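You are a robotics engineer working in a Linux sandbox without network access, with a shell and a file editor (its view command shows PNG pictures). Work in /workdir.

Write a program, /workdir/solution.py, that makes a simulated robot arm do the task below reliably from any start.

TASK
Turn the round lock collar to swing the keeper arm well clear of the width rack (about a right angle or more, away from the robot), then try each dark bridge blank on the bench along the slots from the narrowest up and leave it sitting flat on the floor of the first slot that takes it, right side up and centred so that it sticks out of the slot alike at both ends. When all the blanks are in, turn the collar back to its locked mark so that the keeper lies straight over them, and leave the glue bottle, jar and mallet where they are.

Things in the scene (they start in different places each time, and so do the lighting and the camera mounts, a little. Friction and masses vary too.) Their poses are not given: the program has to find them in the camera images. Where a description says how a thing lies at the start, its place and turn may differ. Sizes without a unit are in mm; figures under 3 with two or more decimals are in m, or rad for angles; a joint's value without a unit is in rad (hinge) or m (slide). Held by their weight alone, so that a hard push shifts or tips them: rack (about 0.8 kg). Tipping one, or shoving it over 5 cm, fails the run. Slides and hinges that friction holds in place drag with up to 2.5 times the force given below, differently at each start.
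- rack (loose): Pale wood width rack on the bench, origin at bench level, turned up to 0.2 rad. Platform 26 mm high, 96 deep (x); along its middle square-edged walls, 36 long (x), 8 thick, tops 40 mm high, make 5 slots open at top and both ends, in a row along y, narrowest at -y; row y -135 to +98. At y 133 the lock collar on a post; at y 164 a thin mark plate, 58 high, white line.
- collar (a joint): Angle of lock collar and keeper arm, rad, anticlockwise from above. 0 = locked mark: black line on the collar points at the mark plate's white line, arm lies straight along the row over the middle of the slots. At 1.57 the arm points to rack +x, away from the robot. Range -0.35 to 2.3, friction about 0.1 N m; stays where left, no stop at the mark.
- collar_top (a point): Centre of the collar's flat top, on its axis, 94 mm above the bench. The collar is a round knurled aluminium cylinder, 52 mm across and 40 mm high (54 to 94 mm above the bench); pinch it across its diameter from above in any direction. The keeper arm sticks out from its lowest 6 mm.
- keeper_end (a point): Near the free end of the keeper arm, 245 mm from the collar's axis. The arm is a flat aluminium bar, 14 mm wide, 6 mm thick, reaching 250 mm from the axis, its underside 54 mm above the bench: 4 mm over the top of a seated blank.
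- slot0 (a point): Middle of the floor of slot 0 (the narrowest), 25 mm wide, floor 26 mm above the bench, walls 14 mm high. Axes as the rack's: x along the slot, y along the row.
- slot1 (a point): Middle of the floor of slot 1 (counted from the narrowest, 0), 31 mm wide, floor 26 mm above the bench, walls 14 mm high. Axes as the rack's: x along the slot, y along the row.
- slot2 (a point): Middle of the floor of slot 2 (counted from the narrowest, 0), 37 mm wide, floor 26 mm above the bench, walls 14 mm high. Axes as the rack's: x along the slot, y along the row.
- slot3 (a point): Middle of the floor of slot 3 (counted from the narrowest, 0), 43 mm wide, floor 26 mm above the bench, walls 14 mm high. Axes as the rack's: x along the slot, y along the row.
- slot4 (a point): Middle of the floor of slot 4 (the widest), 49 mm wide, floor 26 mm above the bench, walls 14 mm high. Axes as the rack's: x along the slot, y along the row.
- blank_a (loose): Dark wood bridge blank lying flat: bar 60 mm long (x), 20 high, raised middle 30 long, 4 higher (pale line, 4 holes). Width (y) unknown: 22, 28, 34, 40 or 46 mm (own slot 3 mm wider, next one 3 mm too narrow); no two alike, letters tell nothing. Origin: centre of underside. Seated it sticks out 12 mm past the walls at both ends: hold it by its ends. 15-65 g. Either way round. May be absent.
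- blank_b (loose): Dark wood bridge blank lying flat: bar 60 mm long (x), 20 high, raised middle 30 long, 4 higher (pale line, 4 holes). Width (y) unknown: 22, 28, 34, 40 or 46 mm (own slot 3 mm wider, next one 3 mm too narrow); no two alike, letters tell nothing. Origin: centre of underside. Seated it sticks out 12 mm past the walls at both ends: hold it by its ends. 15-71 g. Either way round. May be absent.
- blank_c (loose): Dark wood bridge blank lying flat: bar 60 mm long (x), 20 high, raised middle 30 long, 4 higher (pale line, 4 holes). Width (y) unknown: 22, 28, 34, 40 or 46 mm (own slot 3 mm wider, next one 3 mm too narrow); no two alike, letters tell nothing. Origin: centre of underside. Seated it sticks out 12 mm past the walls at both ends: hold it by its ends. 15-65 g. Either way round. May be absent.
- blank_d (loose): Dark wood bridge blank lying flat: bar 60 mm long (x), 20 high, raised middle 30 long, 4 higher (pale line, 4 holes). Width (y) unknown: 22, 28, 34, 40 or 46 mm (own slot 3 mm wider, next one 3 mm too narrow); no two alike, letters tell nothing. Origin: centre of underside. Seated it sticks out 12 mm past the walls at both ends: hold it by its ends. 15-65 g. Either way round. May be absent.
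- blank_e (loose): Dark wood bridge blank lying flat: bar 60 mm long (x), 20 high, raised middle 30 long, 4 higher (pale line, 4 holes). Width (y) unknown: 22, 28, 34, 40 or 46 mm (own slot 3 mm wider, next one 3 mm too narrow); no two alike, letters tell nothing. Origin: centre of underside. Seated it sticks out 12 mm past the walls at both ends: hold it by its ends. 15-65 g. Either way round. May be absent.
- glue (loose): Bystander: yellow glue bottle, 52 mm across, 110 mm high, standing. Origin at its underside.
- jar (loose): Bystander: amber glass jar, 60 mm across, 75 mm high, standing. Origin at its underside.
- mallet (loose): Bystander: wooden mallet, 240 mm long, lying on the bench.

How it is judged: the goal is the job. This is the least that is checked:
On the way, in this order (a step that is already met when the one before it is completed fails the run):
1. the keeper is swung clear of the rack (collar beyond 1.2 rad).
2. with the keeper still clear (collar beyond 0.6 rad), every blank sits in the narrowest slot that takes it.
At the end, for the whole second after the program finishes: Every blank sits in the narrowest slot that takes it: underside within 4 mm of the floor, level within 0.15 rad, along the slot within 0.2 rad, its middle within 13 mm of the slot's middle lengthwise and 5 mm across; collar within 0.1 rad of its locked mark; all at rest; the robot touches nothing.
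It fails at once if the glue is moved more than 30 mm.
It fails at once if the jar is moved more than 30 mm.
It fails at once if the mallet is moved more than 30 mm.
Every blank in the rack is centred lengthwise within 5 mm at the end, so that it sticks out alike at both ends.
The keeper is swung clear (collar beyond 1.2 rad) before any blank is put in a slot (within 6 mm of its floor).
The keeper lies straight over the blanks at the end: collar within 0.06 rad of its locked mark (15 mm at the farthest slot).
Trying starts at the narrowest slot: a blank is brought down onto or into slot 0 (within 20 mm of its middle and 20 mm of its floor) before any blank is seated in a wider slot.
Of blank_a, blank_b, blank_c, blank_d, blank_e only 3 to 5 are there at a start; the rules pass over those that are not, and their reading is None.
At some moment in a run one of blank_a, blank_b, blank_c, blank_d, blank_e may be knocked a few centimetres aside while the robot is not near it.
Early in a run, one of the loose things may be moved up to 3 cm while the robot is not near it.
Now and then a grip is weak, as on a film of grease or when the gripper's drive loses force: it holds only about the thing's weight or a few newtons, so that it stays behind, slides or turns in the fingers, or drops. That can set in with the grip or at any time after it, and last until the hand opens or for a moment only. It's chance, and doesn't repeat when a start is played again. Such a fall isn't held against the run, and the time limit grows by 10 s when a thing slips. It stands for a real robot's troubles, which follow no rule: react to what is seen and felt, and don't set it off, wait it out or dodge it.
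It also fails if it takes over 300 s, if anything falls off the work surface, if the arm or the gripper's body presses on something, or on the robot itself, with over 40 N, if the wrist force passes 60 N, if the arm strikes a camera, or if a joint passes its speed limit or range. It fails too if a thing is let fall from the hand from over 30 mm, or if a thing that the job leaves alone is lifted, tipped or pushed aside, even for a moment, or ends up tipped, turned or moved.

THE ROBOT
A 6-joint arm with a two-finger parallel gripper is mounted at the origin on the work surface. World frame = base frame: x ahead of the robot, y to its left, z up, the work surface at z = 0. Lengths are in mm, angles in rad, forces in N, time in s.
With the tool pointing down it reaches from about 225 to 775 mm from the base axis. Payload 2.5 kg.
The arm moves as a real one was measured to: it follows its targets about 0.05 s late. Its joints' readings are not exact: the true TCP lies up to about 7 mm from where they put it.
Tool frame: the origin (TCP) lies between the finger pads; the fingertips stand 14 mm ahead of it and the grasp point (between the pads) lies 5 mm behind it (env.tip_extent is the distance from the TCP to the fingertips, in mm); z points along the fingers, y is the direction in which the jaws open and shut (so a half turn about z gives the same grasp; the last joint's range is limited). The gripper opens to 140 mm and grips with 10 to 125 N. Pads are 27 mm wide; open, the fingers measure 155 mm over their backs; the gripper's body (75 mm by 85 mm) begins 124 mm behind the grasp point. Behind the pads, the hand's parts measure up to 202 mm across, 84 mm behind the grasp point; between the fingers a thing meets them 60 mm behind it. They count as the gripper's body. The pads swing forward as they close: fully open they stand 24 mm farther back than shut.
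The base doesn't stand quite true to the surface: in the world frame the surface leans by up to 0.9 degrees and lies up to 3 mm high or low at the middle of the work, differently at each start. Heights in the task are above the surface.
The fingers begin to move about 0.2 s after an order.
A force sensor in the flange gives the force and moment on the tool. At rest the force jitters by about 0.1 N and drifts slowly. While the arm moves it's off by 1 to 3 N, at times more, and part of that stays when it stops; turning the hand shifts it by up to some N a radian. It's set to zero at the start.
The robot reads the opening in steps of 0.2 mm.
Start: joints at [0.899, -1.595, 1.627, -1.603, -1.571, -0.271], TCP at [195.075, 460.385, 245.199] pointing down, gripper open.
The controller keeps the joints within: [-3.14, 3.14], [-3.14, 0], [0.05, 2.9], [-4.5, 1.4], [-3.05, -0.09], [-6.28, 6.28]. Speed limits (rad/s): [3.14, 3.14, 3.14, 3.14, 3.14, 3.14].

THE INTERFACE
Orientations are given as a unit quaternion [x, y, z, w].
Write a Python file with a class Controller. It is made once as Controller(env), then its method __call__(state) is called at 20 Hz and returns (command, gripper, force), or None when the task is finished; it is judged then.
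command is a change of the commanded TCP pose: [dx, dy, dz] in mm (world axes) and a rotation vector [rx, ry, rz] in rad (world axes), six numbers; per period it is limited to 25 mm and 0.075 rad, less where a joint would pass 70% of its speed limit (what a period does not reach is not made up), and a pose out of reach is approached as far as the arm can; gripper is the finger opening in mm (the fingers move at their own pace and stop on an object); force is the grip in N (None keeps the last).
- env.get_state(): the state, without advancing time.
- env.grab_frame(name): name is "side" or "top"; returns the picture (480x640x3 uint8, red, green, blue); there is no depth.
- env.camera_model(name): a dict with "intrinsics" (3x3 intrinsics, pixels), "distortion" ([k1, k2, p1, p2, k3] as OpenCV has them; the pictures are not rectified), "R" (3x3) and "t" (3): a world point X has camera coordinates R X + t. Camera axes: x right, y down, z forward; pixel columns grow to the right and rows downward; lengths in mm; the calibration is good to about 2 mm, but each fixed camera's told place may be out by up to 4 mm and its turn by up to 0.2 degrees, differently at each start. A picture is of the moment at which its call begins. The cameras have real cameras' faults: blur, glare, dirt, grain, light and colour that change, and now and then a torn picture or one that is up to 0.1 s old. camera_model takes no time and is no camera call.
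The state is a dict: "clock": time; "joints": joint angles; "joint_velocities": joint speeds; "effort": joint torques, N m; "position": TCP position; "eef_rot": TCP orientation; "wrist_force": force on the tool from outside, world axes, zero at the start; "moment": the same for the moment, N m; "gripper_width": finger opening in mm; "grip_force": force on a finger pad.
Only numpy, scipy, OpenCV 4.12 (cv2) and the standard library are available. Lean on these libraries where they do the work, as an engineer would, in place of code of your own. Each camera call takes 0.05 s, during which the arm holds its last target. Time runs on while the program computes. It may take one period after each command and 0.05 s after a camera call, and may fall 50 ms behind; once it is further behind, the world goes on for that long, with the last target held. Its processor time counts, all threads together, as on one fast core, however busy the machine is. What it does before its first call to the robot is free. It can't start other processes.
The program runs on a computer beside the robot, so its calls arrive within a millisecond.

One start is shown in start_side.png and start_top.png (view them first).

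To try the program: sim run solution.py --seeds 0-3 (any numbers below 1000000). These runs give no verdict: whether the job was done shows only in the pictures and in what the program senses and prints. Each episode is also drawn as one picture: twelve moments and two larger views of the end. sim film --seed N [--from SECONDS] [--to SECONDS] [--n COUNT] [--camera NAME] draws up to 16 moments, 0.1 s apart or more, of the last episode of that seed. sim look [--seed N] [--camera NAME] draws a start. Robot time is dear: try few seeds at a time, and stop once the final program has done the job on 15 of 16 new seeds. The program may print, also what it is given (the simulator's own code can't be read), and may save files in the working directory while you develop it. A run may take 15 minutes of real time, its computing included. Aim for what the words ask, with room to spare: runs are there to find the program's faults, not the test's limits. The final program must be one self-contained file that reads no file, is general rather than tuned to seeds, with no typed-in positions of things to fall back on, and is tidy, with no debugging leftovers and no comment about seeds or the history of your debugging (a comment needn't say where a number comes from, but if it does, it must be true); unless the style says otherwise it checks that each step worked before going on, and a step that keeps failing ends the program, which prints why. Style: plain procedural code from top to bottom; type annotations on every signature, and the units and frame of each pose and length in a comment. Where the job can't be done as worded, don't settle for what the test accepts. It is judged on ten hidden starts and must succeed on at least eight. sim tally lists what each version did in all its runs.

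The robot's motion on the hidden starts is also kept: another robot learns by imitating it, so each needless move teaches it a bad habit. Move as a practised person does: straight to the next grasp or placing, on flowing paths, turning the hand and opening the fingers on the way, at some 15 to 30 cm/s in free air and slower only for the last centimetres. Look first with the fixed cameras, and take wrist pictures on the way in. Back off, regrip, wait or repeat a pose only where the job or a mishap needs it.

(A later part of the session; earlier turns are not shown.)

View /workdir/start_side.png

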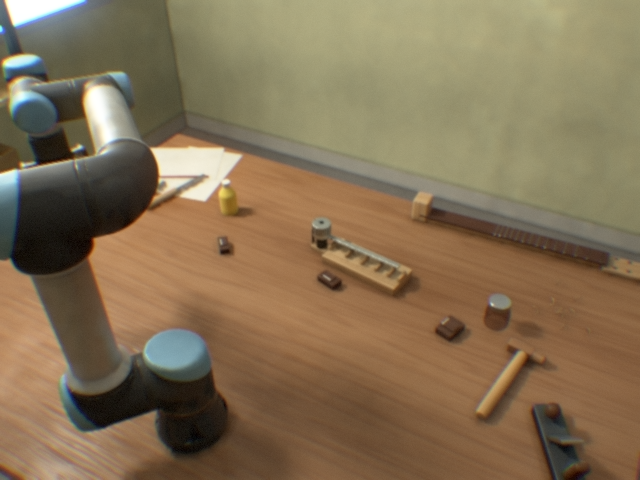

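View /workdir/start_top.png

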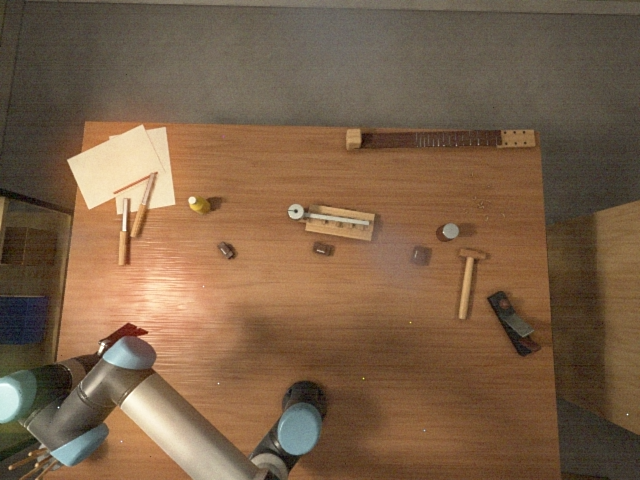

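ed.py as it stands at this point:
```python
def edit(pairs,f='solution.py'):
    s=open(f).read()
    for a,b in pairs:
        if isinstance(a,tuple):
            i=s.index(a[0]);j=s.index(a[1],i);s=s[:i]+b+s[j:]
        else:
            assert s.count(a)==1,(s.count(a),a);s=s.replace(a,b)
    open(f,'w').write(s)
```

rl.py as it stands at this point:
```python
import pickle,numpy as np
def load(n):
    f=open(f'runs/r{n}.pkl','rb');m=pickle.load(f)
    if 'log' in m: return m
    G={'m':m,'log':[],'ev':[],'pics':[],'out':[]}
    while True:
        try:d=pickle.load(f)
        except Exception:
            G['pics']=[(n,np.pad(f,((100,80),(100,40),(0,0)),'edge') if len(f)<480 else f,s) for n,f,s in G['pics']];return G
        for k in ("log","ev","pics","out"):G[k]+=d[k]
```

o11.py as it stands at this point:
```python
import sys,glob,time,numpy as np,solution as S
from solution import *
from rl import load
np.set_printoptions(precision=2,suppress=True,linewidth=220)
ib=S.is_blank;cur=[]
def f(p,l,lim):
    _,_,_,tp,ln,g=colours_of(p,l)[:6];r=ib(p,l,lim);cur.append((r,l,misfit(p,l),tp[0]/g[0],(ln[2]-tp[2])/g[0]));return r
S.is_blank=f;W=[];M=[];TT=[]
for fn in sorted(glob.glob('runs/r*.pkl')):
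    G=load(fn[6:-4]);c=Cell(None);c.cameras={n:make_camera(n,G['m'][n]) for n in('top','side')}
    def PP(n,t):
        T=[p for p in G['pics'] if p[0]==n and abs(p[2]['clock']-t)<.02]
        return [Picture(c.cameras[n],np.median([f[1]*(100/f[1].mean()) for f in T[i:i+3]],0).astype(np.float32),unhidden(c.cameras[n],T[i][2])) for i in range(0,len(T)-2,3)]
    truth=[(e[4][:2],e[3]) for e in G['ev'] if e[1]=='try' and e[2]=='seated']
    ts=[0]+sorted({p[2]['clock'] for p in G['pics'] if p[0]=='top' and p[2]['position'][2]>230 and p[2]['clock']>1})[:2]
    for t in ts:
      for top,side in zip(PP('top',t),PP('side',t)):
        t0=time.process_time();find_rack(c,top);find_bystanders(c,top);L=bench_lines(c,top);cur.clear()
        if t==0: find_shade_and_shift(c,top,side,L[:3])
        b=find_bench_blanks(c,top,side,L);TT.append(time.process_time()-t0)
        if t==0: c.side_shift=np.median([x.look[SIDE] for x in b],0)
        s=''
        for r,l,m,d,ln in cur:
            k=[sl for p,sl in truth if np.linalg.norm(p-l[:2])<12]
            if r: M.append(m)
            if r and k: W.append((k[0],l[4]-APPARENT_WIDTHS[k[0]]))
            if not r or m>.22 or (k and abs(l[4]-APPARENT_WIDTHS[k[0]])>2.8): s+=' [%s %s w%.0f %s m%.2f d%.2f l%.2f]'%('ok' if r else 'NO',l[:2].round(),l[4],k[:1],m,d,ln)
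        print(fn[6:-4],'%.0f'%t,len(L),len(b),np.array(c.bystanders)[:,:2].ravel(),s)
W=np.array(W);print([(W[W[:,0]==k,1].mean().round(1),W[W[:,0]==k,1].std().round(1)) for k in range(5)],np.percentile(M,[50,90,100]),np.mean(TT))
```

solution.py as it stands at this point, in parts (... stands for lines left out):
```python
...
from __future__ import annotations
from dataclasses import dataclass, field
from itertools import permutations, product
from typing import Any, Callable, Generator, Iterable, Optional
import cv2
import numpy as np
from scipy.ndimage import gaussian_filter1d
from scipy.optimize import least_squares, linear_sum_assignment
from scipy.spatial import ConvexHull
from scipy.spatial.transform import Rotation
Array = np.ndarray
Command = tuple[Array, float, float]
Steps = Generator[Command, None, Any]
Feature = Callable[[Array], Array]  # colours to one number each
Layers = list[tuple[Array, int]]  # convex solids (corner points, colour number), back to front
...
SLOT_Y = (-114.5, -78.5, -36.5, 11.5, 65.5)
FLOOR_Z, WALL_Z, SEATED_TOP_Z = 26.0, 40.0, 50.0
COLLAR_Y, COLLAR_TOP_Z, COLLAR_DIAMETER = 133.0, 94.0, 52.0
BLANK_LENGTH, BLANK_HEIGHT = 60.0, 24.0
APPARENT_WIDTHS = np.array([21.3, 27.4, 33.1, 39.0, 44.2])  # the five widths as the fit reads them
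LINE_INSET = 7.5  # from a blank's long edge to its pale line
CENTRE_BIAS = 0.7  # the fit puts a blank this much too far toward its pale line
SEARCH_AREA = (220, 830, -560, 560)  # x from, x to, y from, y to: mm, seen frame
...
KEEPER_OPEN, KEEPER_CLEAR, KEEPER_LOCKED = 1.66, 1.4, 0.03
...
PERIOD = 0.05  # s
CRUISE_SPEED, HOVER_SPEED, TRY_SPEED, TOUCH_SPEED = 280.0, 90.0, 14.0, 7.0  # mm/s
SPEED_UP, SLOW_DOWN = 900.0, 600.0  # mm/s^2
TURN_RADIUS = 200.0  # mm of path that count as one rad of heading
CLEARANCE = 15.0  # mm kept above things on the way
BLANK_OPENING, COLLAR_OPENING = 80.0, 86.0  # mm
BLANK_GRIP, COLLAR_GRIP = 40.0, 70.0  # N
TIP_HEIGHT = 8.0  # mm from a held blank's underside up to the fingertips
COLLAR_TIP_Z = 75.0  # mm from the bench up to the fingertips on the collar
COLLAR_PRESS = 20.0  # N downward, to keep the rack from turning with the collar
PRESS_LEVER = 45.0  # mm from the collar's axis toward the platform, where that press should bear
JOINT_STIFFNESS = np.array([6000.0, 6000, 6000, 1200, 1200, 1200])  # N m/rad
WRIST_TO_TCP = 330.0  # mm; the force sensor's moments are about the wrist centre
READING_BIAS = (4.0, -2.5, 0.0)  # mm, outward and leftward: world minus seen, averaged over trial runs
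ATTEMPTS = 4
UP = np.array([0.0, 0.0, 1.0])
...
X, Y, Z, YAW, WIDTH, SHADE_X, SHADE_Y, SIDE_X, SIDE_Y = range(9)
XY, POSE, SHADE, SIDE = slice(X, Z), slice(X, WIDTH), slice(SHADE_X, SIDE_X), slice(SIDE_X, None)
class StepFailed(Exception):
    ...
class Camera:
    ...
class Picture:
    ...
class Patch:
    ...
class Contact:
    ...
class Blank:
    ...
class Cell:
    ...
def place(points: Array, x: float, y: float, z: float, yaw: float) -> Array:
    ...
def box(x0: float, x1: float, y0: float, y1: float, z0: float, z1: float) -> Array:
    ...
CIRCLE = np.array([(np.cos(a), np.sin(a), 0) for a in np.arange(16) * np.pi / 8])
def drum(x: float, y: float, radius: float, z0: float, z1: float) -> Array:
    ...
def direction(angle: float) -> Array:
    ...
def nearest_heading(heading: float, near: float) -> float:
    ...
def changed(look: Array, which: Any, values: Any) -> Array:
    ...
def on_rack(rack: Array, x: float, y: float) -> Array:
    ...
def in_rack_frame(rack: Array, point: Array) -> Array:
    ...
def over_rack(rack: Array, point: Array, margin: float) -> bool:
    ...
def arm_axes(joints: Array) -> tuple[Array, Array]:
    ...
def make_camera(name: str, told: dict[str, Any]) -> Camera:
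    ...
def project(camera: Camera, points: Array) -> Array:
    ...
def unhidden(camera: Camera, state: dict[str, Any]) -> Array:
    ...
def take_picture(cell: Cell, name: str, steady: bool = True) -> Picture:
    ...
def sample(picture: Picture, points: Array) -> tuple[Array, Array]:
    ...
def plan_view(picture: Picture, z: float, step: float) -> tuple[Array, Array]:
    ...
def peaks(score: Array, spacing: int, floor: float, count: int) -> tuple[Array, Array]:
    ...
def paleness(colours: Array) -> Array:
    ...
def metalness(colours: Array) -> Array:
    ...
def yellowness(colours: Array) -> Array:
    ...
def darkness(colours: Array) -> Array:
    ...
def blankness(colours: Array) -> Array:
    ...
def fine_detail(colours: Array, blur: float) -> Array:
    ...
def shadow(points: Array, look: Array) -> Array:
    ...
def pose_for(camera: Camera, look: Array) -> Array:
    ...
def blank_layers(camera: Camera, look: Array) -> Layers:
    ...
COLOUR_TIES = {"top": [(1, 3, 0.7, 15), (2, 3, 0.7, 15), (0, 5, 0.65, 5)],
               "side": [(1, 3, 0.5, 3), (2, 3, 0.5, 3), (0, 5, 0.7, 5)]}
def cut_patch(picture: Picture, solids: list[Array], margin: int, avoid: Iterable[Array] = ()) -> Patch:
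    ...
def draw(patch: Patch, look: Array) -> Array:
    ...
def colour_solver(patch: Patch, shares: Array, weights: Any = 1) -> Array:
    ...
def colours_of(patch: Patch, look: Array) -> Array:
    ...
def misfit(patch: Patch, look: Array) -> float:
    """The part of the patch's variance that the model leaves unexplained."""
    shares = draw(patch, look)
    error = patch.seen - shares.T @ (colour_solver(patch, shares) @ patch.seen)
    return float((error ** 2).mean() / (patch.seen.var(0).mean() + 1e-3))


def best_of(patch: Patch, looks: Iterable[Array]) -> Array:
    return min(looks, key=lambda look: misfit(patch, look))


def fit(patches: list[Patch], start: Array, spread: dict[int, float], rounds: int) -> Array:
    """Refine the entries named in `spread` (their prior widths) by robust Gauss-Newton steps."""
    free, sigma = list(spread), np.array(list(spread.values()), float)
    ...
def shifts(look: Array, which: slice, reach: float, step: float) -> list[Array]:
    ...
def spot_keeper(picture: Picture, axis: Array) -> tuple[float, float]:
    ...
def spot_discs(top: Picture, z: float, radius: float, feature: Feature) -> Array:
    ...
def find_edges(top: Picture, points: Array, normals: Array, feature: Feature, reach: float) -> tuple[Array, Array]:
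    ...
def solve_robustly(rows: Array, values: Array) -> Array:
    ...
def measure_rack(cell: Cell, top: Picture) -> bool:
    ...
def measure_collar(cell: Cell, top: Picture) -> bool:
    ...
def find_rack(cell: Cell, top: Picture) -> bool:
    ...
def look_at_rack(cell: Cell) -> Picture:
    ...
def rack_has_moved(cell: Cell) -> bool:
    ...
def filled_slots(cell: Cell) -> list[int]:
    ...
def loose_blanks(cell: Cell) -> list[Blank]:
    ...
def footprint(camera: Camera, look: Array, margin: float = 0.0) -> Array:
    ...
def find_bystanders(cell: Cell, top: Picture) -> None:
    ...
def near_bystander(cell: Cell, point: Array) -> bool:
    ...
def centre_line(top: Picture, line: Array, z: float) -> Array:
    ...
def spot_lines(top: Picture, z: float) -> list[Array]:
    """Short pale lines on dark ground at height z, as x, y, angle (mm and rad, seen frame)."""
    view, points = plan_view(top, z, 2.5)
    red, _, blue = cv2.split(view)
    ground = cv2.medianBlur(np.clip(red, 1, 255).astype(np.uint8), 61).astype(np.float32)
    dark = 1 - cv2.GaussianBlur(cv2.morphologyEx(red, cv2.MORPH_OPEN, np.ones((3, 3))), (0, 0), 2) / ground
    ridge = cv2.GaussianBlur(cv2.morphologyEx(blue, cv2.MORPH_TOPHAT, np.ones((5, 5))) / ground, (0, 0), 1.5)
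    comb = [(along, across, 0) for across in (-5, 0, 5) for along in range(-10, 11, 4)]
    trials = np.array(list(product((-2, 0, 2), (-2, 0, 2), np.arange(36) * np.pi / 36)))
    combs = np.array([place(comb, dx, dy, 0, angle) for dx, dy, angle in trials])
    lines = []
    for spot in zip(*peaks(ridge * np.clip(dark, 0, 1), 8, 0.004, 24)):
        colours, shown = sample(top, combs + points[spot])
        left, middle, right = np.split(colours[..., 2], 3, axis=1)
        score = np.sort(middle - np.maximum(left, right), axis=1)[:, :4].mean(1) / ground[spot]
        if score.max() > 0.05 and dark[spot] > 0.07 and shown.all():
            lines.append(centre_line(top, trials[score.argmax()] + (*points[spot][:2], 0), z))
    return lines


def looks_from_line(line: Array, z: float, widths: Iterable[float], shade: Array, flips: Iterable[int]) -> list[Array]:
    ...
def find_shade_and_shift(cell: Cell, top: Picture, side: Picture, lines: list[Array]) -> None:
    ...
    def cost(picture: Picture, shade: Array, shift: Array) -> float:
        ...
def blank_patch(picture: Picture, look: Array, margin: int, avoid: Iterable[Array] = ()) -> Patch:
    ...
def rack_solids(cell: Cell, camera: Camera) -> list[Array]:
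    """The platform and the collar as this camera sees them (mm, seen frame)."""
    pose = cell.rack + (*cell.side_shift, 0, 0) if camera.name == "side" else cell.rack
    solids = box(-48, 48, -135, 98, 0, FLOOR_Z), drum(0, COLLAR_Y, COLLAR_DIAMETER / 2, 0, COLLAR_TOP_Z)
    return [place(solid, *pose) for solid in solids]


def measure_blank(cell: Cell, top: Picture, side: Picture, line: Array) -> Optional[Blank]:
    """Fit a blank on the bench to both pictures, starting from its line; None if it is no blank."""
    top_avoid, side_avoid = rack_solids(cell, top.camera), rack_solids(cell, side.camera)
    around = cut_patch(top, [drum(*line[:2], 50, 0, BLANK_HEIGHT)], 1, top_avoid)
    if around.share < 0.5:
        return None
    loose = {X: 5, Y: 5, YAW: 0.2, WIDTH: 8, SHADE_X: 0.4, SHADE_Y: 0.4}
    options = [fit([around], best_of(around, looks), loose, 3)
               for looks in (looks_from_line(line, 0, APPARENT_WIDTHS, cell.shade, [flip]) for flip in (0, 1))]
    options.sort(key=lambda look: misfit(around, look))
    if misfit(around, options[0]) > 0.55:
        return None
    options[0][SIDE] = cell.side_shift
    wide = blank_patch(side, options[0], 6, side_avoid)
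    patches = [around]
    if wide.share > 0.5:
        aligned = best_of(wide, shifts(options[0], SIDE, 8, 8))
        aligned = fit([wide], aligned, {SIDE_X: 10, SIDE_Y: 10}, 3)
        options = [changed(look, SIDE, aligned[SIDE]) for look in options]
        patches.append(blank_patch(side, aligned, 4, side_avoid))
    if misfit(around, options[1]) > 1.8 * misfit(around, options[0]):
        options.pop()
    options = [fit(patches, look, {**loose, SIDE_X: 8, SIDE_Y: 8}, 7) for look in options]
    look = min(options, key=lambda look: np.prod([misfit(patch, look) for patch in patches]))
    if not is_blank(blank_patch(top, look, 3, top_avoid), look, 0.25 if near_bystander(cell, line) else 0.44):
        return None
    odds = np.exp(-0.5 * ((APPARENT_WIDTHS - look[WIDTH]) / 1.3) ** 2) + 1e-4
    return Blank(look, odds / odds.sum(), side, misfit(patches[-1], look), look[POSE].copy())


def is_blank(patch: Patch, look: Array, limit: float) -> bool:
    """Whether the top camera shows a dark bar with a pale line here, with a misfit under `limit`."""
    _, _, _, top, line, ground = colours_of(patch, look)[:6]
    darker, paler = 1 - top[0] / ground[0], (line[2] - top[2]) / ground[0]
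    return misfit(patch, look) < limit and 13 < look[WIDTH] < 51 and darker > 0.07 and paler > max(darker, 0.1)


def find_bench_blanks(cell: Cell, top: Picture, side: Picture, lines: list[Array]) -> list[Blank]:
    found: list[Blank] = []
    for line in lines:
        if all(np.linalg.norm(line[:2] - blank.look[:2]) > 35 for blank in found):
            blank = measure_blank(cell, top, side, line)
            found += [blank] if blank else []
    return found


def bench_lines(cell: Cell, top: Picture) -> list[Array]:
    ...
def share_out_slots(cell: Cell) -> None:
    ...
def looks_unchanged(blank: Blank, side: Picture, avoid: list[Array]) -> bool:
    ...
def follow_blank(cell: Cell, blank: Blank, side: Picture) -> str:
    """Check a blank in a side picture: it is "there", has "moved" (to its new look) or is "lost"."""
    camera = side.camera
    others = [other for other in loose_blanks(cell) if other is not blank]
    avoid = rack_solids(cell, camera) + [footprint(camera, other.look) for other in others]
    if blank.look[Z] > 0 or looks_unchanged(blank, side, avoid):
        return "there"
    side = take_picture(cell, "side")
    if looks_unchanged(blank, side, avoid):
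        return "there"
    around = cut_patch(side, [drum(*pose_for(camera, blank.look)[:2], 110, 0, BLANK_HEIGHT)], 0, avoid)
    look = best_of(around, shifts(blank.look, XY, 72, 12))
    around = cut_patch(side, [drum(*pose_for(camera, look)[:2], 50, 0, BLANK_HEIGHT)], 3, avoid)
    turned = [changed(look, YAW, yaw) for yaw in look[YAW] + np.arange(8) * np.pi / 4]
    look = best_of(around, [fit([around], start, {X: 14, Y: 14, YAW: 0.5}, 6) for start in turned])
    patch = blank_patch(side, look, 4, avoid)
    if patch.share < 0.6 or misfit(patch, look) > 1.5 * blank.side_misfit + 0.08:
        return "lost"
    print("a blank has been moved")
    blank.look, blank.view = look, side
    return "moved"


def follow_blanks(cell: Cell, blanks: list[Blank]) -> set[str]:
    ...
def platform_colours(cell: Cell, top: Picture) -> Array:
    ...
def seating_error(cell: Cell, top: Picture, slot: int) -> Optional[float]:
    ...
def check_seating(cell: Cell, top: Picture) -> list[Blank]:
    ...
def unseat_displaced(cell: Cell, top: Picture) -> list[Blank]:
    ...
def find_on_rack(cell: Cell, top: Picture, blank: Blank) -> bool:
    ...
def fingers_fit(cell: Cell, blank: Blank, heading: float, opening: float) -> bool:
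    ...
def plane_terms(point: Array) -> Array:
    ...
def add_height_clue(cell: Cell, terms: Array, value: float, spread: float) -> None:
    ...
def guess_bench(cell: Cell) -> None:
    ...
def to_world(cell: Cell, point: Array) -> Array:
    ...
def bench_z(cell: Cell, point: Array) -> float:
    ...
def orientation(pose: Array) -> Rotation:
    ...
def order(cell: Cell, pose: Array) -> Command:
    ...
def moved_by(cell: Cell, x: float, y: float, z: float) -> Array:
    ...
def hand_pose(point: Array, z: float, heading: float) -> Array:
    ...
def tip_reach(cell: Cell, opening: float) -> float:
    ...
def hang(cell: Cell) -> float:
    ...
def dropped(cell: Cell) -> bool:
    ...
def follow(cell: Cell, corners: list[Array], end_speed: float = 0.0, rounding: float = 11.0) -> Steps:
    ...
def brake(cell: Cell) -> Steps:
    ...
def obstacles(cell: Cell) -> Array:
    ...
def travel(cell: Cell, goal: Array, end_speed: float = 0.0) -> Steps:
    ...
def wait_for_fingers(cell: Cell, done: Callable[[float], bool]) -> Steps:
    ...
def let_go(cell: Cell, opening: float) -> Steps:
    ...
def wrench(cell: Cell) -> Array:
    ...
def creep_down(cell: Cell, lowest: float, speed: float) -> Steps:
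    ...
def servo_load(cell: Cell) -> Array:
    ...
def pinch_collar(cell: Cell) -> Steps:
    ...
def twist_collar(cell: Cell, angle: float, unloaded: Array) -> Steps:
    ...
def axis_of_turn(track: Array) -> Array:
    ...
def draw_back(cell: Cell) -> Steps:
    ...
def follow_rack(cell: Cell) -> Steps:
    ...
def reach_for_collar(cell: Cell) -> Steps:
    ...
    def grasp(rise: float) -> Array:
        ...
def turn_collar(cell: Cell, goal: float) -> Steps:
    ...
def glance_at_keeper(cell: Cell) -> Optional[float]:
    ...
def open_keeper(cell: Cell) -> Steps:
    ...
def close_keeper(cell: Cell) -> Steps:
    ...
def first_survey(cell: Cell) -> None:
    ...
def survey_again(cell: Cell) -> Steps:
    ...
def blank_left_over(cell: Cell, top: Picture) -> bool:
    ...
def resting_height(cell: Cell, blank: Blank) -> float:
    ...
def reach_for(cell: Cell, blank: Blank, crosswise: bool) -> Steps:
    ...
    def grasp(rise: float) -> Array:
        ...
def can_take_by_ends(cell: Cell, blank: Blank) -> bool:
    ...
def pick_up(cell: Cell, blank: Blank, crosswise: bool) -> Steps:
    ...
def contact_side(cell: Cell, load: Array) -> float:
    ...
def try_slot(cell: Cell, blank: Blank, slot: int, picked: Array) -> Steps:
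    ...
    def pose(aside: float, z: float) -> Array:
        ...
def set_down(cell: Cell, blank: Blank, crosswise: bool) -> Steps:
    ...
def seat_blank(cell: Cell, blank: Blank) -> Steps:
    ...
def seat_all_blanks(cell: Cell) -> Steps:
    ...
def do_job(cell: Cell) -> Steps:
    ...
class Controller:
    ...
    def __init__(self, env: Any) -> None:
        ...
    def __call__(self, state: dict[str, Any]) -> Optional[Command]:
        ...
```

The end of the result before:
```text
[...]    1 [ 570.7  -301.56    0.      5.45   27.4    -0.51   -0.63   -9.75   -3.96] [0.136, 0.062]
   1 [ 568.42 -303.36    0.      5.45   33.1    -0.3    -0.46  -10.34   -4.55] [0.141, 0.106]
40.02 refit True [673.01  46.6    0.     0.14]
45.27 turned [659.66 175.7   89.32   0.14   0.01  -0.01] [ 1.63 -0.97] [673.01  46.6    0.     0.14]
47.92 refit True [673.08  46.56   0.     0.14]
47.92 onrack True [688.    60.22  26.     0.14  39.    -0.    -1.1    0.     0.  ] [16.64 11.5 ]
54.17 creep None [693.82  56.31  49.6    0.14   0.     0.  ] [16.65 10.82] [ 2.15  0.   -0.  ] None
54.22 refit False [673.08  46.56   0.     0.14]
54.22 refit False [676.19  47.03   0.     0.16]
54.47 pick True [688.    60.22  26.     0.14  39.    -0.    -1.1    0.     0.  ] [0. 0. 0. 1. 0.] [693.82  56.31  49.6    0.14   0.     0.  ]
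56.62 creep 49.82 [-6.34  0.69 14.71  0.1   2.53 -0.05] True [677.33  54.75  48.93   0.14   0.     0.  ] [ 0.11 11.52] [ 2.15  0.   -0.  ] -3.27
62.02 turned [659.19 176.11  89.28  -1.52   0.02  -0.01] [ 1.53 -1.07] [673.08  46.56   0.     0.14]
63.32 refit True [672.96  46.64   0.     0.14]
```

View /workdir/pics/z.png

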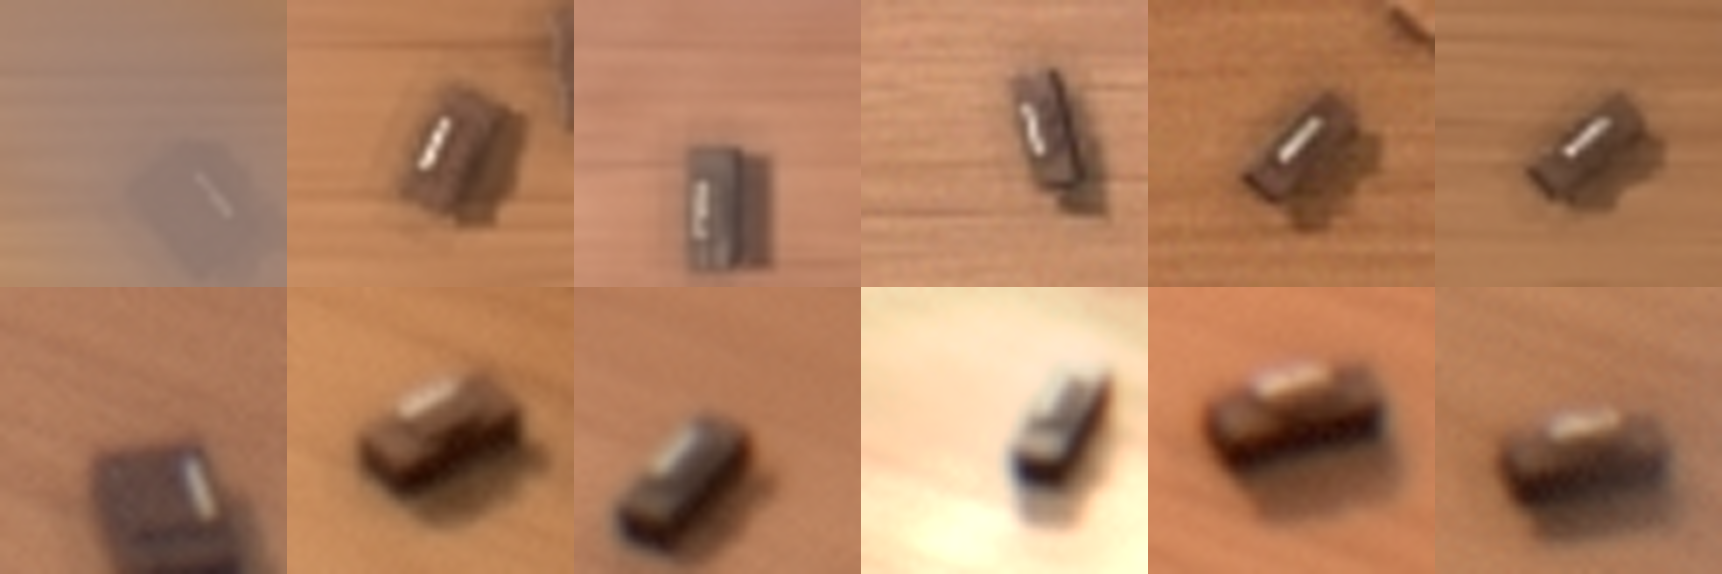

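```bash
cd /workdir && export OMP_NUM_THREADS=1 OPENBLAS_NUM_THREADS=1; cp solution.py old/sol_before_flip.py; cat > e6.py <<'E'
from ed import edit
edit([
(("def measure_blank(","def find_bench_blanks("),'''def other_widths(look: Array) -> list[Array]:
    """The five blanks that carry their pale line where this one does."""
    line = np.append(place((0, look[WIDTH] / 2 - LINE_INSET, 0), *look[POSE])[:2], look[YAW])
    return [changed(new, SIDE, look[SIDE]) for new in looks_from_line(line, 0, APPARENT_WIDTHS, look[SHADE], [0])]


def measure_blank(cell: Cell, top: Picture, side: Picture, line: Array) -> Optional[Blank]:
    """Fit a blank on the bench to both pictures, starting from its line; None if it is no blank."""
    patches = [cut_patch(picture, [drum(*point, 50, 0, BLANK_HEIGHT)], margin, rack_solids(cell, picture.camera))
               for picture, point, margin in ((top, line[:2], 1), (side, line[:2] + cell.side_shift, 2))]
    if patches[0].share < 0.5:
        return None
    patches = [patch for patch in patches if patch.share > 0.4]
    starts = [changed(look, SIDE, cell.side_shift) for look in looks_from_line(line, 0, (25, 38), cell.shade, (0, 1))]
    if min(misfit(patch, look) for patch in patches for look in starts) > 0.7:
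        return None
    loose = {X: 5, Y: 5, YAW: 0.2, SHADE_X: 0.4, SHADE_Y: 0.4, SIDE_X: 10, SIDE_Y: 10}
    options = []
    for flip in (0, 1):  # the line may lie on either side of the middle
        look = best_of(patches, other_widths(starts[2 * flip]))
        look = fit(patches, best_of(patches[-1:], shifts(look, SIDE, 8, 8)), loose, 3)
        options.append(fit(patches, best_of(patches, other_widths(look)), {**loose, WIDTH: 4}, 3))
    look = best_of(patches, options)
    patches = [blank_patch(picture, look, 4, rack_solids(cell, picture.camera)) for picture in (top, side)]
    patches = [patch for patch in patches if patch.share > 0.5]
    look = fit(patches, look, {**loose, WIDTH: 8}, 4)
    if not any(shows_blank(patch, look, near_bystander(cell, line)) for patch in patches):
        return None
    odds = np.exp(-0.5 * ((APPARENT_WIDTHS - look[WIDTH]) / 1.3) ** 2) + 1e-4
    return Blank(look, odds / odds.sum(), side, misfit(patches[-1], look), look[POSE].copy())


def shows_blank(patch: Patch, look: Array, strict: bool) -> bool:
    """Whether a patch shows a dark bar with a pale line here; `strict` asks for a close fit."""
    _, _, _, top, line, ground = colours_of(patch, look)[:6]
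    darker, paler = 1 - top[0] / ground[0], (line[2] - top[2]) / ground[0]
    limit = (0.44 if patch.camera.name == "top" else 0.16) * (0.55 if strict else 1)
    return misfit(patch, look) < limit and 13 < look[WIDTH] < 51 and darker > 0.07 and paler > max(darker, 0.1)


'''),
('''def best_of(patch: Patch, looks: Iterable[Array]) -> Array:
    return min(looks, key=lambda look: misfit(patch, look))''','''def best_of(patches: list[Patch], looks: Iterable[Array]) -> Array:
    return min(looks, key=lambda look: np.prod([misfit(patch, look) for patch in patches]))'''),
("best_of(around, shifts(blank","best_of([around], shifts(blank"),("best_of(around, [fit","best_of([around], [fit"),
("score.max() > 0.05 and dark[spot] > 0.07","score.max() > 0.03 and dark[spot] > 0.035"),
("8, 0.004, 24)","8, 0.0012, 24)"),
])
E
python3 e6.py; cat > o11.py <<'E'
import sys,glob,time,numpy as np,solution as S,pickle
from solution import *
from rl import load
from multiprocessing import Pool
np.set_printoptions(precision=2,suppress=True,linewidth=220)
mb=S.measure_blank;sb=S.shows_blank;cur=[];st=[]
def g(p,l,s):
    _,_,_,tp,ln,gr=colours_of(p,l)[:6];st.append((l.copy(),p.camera.name[0],sb(p,l,s),misfit(p,l),1-tp[0]/gr[0],(ln[2]-tp[2])/gr[0]));return False
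S.shows_blank=g
def one(fn):
    G=load(fn[6:-4]);c=Cell(None);c.cameras={n:make_camera(n,G['m'][n]) for n in('top','side')}
    def PP(n):
        T=[p for p in G['pics'] if p[0]==n][:3]
        return Picture(c.cameras[n],np.median([f[1]*(100/f[1].mean()) for f in T],0).astype(np.float32),unhidden(c.cameras[n],T[0][2]))
    truth=[]
    for e in G['ev']:
        if e[1]=='try' and e[2]=='seated' and e[4][2]==0:
            l=e[4];lat=direction(e[5][3]+np.pi/2);truth.append((l[:2],e[3],l[:2]-lat*(e[7][1]-SLOT_Y[e[3]])))
    top,side=PP('top'),PP('side');t0=time.process_time();find_rack(c,top);find_bystanders(c,top);L=bench_lines(c,top);find_shade_and_shift(c,top,side,L[:3])
    R=[];s='';n=0
    for line in L:
        st.clear();mb(c,top,side,line)
        if not st: continue
        l=st[0][0];ok=any(x[2] for x in st);n+=ok;k=[x for x in truth if np.linalg.norm(x[0]-l[:2])<12]
        if k: R.append((k[0][1],l[4],(k[0][2]-l[:2])@direction(l[3]+np.pi/2),*[x[3] for x in st],*[0]*(2-len(st))))
        if not all(x[2] for x in st) or (k and abs(l[4]-APPARENT_WIDTHS[k[0][1]])>2.6): s+='\n      [%s %s w%.1f %s %s]'%('ok' if ok else 'NO',l[:2].round(),l[4],k[0][1] if k else '',' '.join('%s%d m%.2f d%.2f l%.2f'%x[1:] for x in st))
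    return R,'%s L%d n%d/%s %.1fs%s'%(fn[6:-4],len(L),n,G['out'][0][4],time.process_time()-t0,s)
if __name__=='__main__':
    res=Pool(4).map(one,sorted(glob.glob('runs/r*.pkl')))
    print(' ; '.join(r[1] for r in res));W=np.array([x for r in res for x in r[0]])
    print([np.array((W[W[:,0]==k,1].mean(),W[W[:,0]==k,1].std())) for k in range(5)],'lat',W[:,2].mean(),W[:,2].std(),np.percentile(W[:,3:],[50,90,100],axis=0))
E
nproc; python3 o11.py
```

```text
1
10 L7 n3/3 5.0s
      [ok [380. 381.] w44.0  t1 m0.12 d0.34 l0.61 s0 m0.07 d0.14 l0.14]
      [NO [759. 570.] w51.9  t0 m0.66 d0.15 l-0.32 s0 m0.42 d0.35 l0.81]
      [NO [721. 418.] w34.3  t0 m0.42 d0.16 l-0.06 s0 m0.32 d0.11 l-0.05]
      [NO [637. 568.] w38.5  t0 m0.57 d0.16 l0.01 s0 m0.69 d0.10 l-0.22] ; 11 L5 n5/5 4.5s
      [ok [ 426. -181.] w29.8 2 t1 m0.12 d0.24 l0.64 s1 m0.05 d0.26 l0.83] ; 12 L6 n5/4 5.0s
      [ok [ 580. -226.] w36.3 3 t1 m0.18 d0.31 l0.58 s1 m0.05 d0.21 l0.84]
      [ok [460. 287.] w42.7 4 t1 m0.09 d0.34 l0.84 s0 m0.05 d0.06 l0.19]
      [ok [439.  66.] w20.3 0 t1 m0.10 d0.35 l0.82 s0 m0.15 d-0.39 l0.08]
      [ok [477. 142.] w28.9 1 t1 m0.13 d0.33 l1.01 s0 m0.17 d-0.15 l0.11] ; 13 L4 n3/3 3.6s
      [NO [654.  25.] w46.4  t0 m0.78 d0.02 l-0.10] ; 14 L7 n3/3 5.1s
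      [ok [514. 367.] w20.1 0 t1 m0.19 d0.22 l0.58 s0 m0.18 d-0.05 l0.40]
      [NO [611. 366.] w10.6  t0 m0.28 d-0.19 l0.04 s0 m0.40 d-0.05 l-0.65]
      [NO [659. 388.] w37.9  t0 m0.37 d-0.21 l0.01 s0 m0.38 d-0.20 l-0.04]
      [NO [653. 421.] w50.7  t0 m0.35 d-0.13 l0.20 s0 m0.36 d0.10 l0.25] ; 15 L4 n3/3 3.9s
      [NO [547. 138.] w33.9  t0 m0.42 d-0.09 l-0.11] ; 16 L7 n5/5 5.8s
      [ok [ 499. -384.] w16.5 0 t1 m0.22 d0.29 l0.85 s0 m0.07 d0.28 l-0.02]
      [NO [ 550. -450.] w23.0  t0 m0.90 d-0.06 l-0.09 s0 m0.47 d0.18 l-0.77]
      [NO [ 692. -355.] w53.8  t0 m0.63 d0.05 l-0.80 s0 m0.27 d0.44 l0.14] ; 17 L9 n4/4 5.9s
      [NO [680. 387.] w27.0  t0 m0.39 d0.13 l-0.06 s0 m0.26 d0.08 l0.04]
      [NO [ 693. -212.] w6.5  t0 m0.26 d-0.20 l-0.06]
      [NO [383. 548.] w26.1  t0 m0.72 d-0.10 l-0.42 s0 m0.84 d-0.06 l-0.13] ; 18 L5 n5/5 5.1s
      [ok [ 565. -134.] w31.0 1 t1 m0.37 d0.27 l1.03 s0 m0.19 d0.29 l0.98] ; 19 L5 n4/4 4.5s
      [NO [544. 383.] w53.4 4 t0 m0.38 d0.17 l-0.18 s0 m0.17 d0.32 l-0.04] ; 20 L9 n5/4 7.3s
      [NO [ 397. -566.] w24.7  t0 m0.58 d-0.36 l0.29 s0 m0.31 d-0.48 l0.34]
      [NO [637. 565.] w26.0  t0 m0.59 d0.21 l-0.23 s0 m0.30 d-0.45 l0.41]
      [NO [607. 379.] w39.8  t0 m0.46 d-0.24 l0.75 s0 m0.25 d0.13 l-0.15]
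      [NO [590. 474.] w48.6  t0 m0.89 d0.01 l-0.16 s0 m0.26 d0.14 l0.32] ; 21 L4 n3/3 4.2s
      [NO [650. 386.] w39.1  t0 m0.53 d0.17 l0.59 s0 m0.35 d0.17 l-0.14] ; 22 L7 n5/5 5.9s
      [ok [551. 248.] w18.1 0 t1 m0.13 d0.29 l0.93 s1 m0.06 d0.35 l1.57]
      [NO [647. 417.] w20.1  t0 m0.40 d0.14 l-0.06 s0 m0.28 d0.10 l-0.03]
      [NO [308. 304.] w48.4  t0 m0.81 d-0.00 l0.14 s0 m0.40 d0.05 l-0.16] ; 23 L9 n5/5 6.6s
      [NO [ 629. -326.] w49.5  t0 m0.69 d-0.04 l0.33 s0 m0.26 d0.42 l0.07]
      [NO [711. 412.] w40.3  t0 m0.43 d0.16 l-0.02 s0 m0.27 d0.16 l0.39]
      [NO [ 563. -431.] w19.2  t0 m0.58 d0.07 l0.29 s0 m0.41 d0.05 l-0.86]
      [NO [594. 518.] w45.1  t0 m0.86 d-0.03 l-0.05 s0 m0.23 d0.10 l0.36] ; 24 L7 n5/5 5.7s
      [NO [ 706. -110.] w0.3  t0 m0.32 d-0.14 l-0.09 s0 m0.46 d-0.27 l-0.22]
      [NO [ 591. -359.] w42.6  t0 m0.80 d0.11 l0.17 s0 m0.44 d0.36 l0.03] ; 25 L3 n3/3 3.4s
      [ok [486. 249.] w20.0  t1 m0.11 d0.33 l0.66 s0 m0.06 d0.28 l0.20] ; 26 L5 n4/4 4.4s
      [NO [ 651. -402.] w43.9  t0 m0.61 d-0.06 l-0.17 s0 m0.49 d-0.04 l-0.11] ; 27 L5 n3/3 3.9s
      [ok [474. -27.] w30.2 2 t1 m0.16 d0.26 l0.99 s1 m0.04 d0.27 l1.12]
      [NO [660. 327.] w31.9  t0 m0.48 d0.04 l-0.02 s0 m0.21 d0.01 l-0.07] ; 28 L5 n5/5 4.5s ; 29 L6 n3/3 5.3s
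      [NO [ 640. -370.] w52.6  t0 m0.70 d-0.02 l0.40 s0 m0.19 d0.37 l0.00]
      [NO [660. 342.] w35.2  t0 m0.47 d0.09 l-0.07 s0 m0.23 d0.08 l0.02]
      [NO [ 627. -489.] w35.2  t0 m0.28 d0.13 l-0.04 s0 m0.19 d0.16 l-0.01] ; 30 L6 n4/4 5.1s
      [ok [362. 269.] w24.2  t1 m0.07 d0.38 l0.89 s0 m0.04 d0.10 l0.08]
      [NO [ 536. -394.] w36.4  t0 m0.72 d-0.04 l0.08 s0 m0.46 d0.35 l-0.19]
      [NO [ 648. -394.] w43.2  t0 m0.68 d0.14 l0.19 s0 m0.40 d0.40 l-0.08] ; 31 L7 n5/5 5.9s
      [NO [ 638. -450.] w44.8  t0 m0.52 d0.18 l0.01 s0 m0.76 d-0.02 l0.12]
      [NO [ 653. -248.] w58.8  t0 m0.31 d0.16 l-0.15 s0 m0.16 d0.20 l-0.54] ; 32 L5 n3/3 4.5s
      [NO [ 622. -420.] w48.4  t0 m0.51 d0.01 l0.19 s0 m0.16 d0.36 l-0.06]
      [NO [ 526. -169.] w7.7  t0 m0.35 d-0.04 l0.01] ; 33 L7 n4/4 6.0s
      [ok [ 351. -367.] w42.6 3 t1 m0.12 d0.35 l0.81 s1 m0.08 d0.36 l0.70]
      [NO [688. 341.] w28.2  t0 m0.45 d0.20 l-0.09 s0 m0.28 d0.05 l-0.16]
      [NO [ 689. -118.] w16.8  t0 m0.31 d-0.17 l0.57]
      [NO [ 534. -530.] w35.5  t0 m0.89 d-0.06 l-0.27 s0 m0.41 d0.32 l0.01] ; 34 L8 n5/5 6.9s
      [NO [683. 421.] w25.0  t0 m0.40 d0.13 l-0.07 s0 m0.34 d0.07 l-0.11]
      [NO [ 642. -211.] w0.0  t0 m0.79 d-0.07 l-0.11 s0 m0.34 d-0.15 l-0.38] ; 35 L3 n3/3 3.3s ; 36 L4 n3/3 3.8s
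      [NO [ 669. -409.] w56.2  t0 m0.74 d0.11 l0.69 s0 m0.17 d0.43 l0.88] ; 37 L6 n3/3 5.3s
      [NO [656. 327.] w22.0  t0 m0.35 d0.08 l-0.07 s0 m0.27 d0.10 l-0.05]
      [NO [ 655. -415.] w51.1  t0 m0.63 d0.04 l0.37 s0 m0.28 d0.29 l-0.09]
      [NO [ 610. -435.] w47.9  t0 m0.52 d0.06 l-0.18 s0 m0.27 d0.29 l-0.06] ; 38 L5 n3/3 4.6s
      [ok [378. 217.] w38.3 3 t1 m0.10 d0.35 l0.76 s0 m0.04 d-0.05 l0.11]
      [NO [ 611. -331.] w57.8  t0 m0.65 d0.16 l-0.17 s0 m0.20 d0.38 l-0.14]
      [NO [ 616. -376.] w65.2  t0 m0.81 d0.06 l-0.43 s0 m0.18 d0.38 l-0.05] ; 39 L6 n3/2 4.6s
      [NO [ 686. -383.] w52.0  t0 m0.62 d-0.04 l0.13 s0 m0.31 d0.38 l0.04]
      [NO [610. 500.] w45.7  t0 m0.50 d-0.06 l0.12 s0 m0.65 d0.10 l-0.36]
      [ok [ 406. -254.] w39.0  t0 m0.48 d0.07 l0.09 s1 m0.04 d0.41 l0.84]
      [NO [533. 557.] w35.2  t0 m0.83 d-0.07 l0.09] ; 40 L4 n3/3 3.9s
      [NO [687. 334.] w22.4  t0 m0.33 d0.06 l-0.07 s0 m0.19 d-0.04 l-0.06] ; 41 L4 n4/4 3.7s
      [ok [324. 379.] w35.8 3 t1 m0.16 d0.21 l0.34 s1 m0.03 d0.29 l0.83] ; 42 L8 n5/5 5.3s
      [ok [ 312. -364.] w25.2 1 t1 m0.18 d0.33 l0.91 s0 m0.10 d0.23 l0.22]
      [ok [353. 388.] w20.5 0 t1 m0.15 d0.33 l0.83 s0 m0.07 d-0.10 l0.12]
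      [ok [434. 201.] w38.8 3 t1 m0.08 d0.33 l0.81 s0 m0.07 d-0.08 l0.32]
      [NO [ 635. -414.] w58.9  t0 m0.64 d-0.16 l-1.14 s0 m0.22 d0.39 l0.06] ; 43 L6 n3/3 5.5s
      [NO [ 641. -412.] w32.4  t0 m0.46 d0.16 l-0.01 s0 m0.12 d0.19 l-0.02]
      [NO [247. 430.] w24.1  t0 m0.99 d-0.01 l0.10 s0 m0.51 d-0.03 l0.09]
      [NO [758. 469.] w63.3  t0 m0.40 d0.04 l0.02 s0 m0.31 d0.14 l-0.11] ; 44 L4 n3/3 3.0s ; 5 L8 n5/5 6.5s
      [ok [ 467. -130.] w32.6 2 t1 m0.09 d0.31 l1.12 s0 m0.20 d0.20 l0.79]
      [NO [478.  44.] w48.5  t0 m0.36 d0.27 l-0.18 s0 m0.17 d0.45 l-1.26]
      [NO [403. 255.] w52.3  t0 m0.37 d-0.16 l-0.01 s0 m0.35 d-0.14 l-0.07]
      [NO [703. 461.] w25.7  t0 m0.50 d-0.09 l-0.15 s0 m0.19 d0.10 l-0.03] ; 7 L6 n4/4 5.2s
      [ok [ 403. -254.] w18.2 0 t1 m0.17 d0.28 l0.94 s1 m0.03 d0.23 l1.06]
      [NO [682. 322.] w30.8  t0 m0.47 d0.14 l-0.07 s0 m0.24 d0.08 l0.10]
      [NO [675. 328.] w53.3  t0 m0.62 d0.04 l0.34 s0 m0.35 d0.07 l0.89]
[array([20.06,  1.4 ]), array([27.09,  1.38]), array([32.79,  1.3 ]), array([38.47,  1.51]), array([45.04,  2.03])] lat -0.05414828453117719 1.4228734744392237 [[0.12 0.04]
 [0.17 0.07]
 [0.38 0.2 ]]
```

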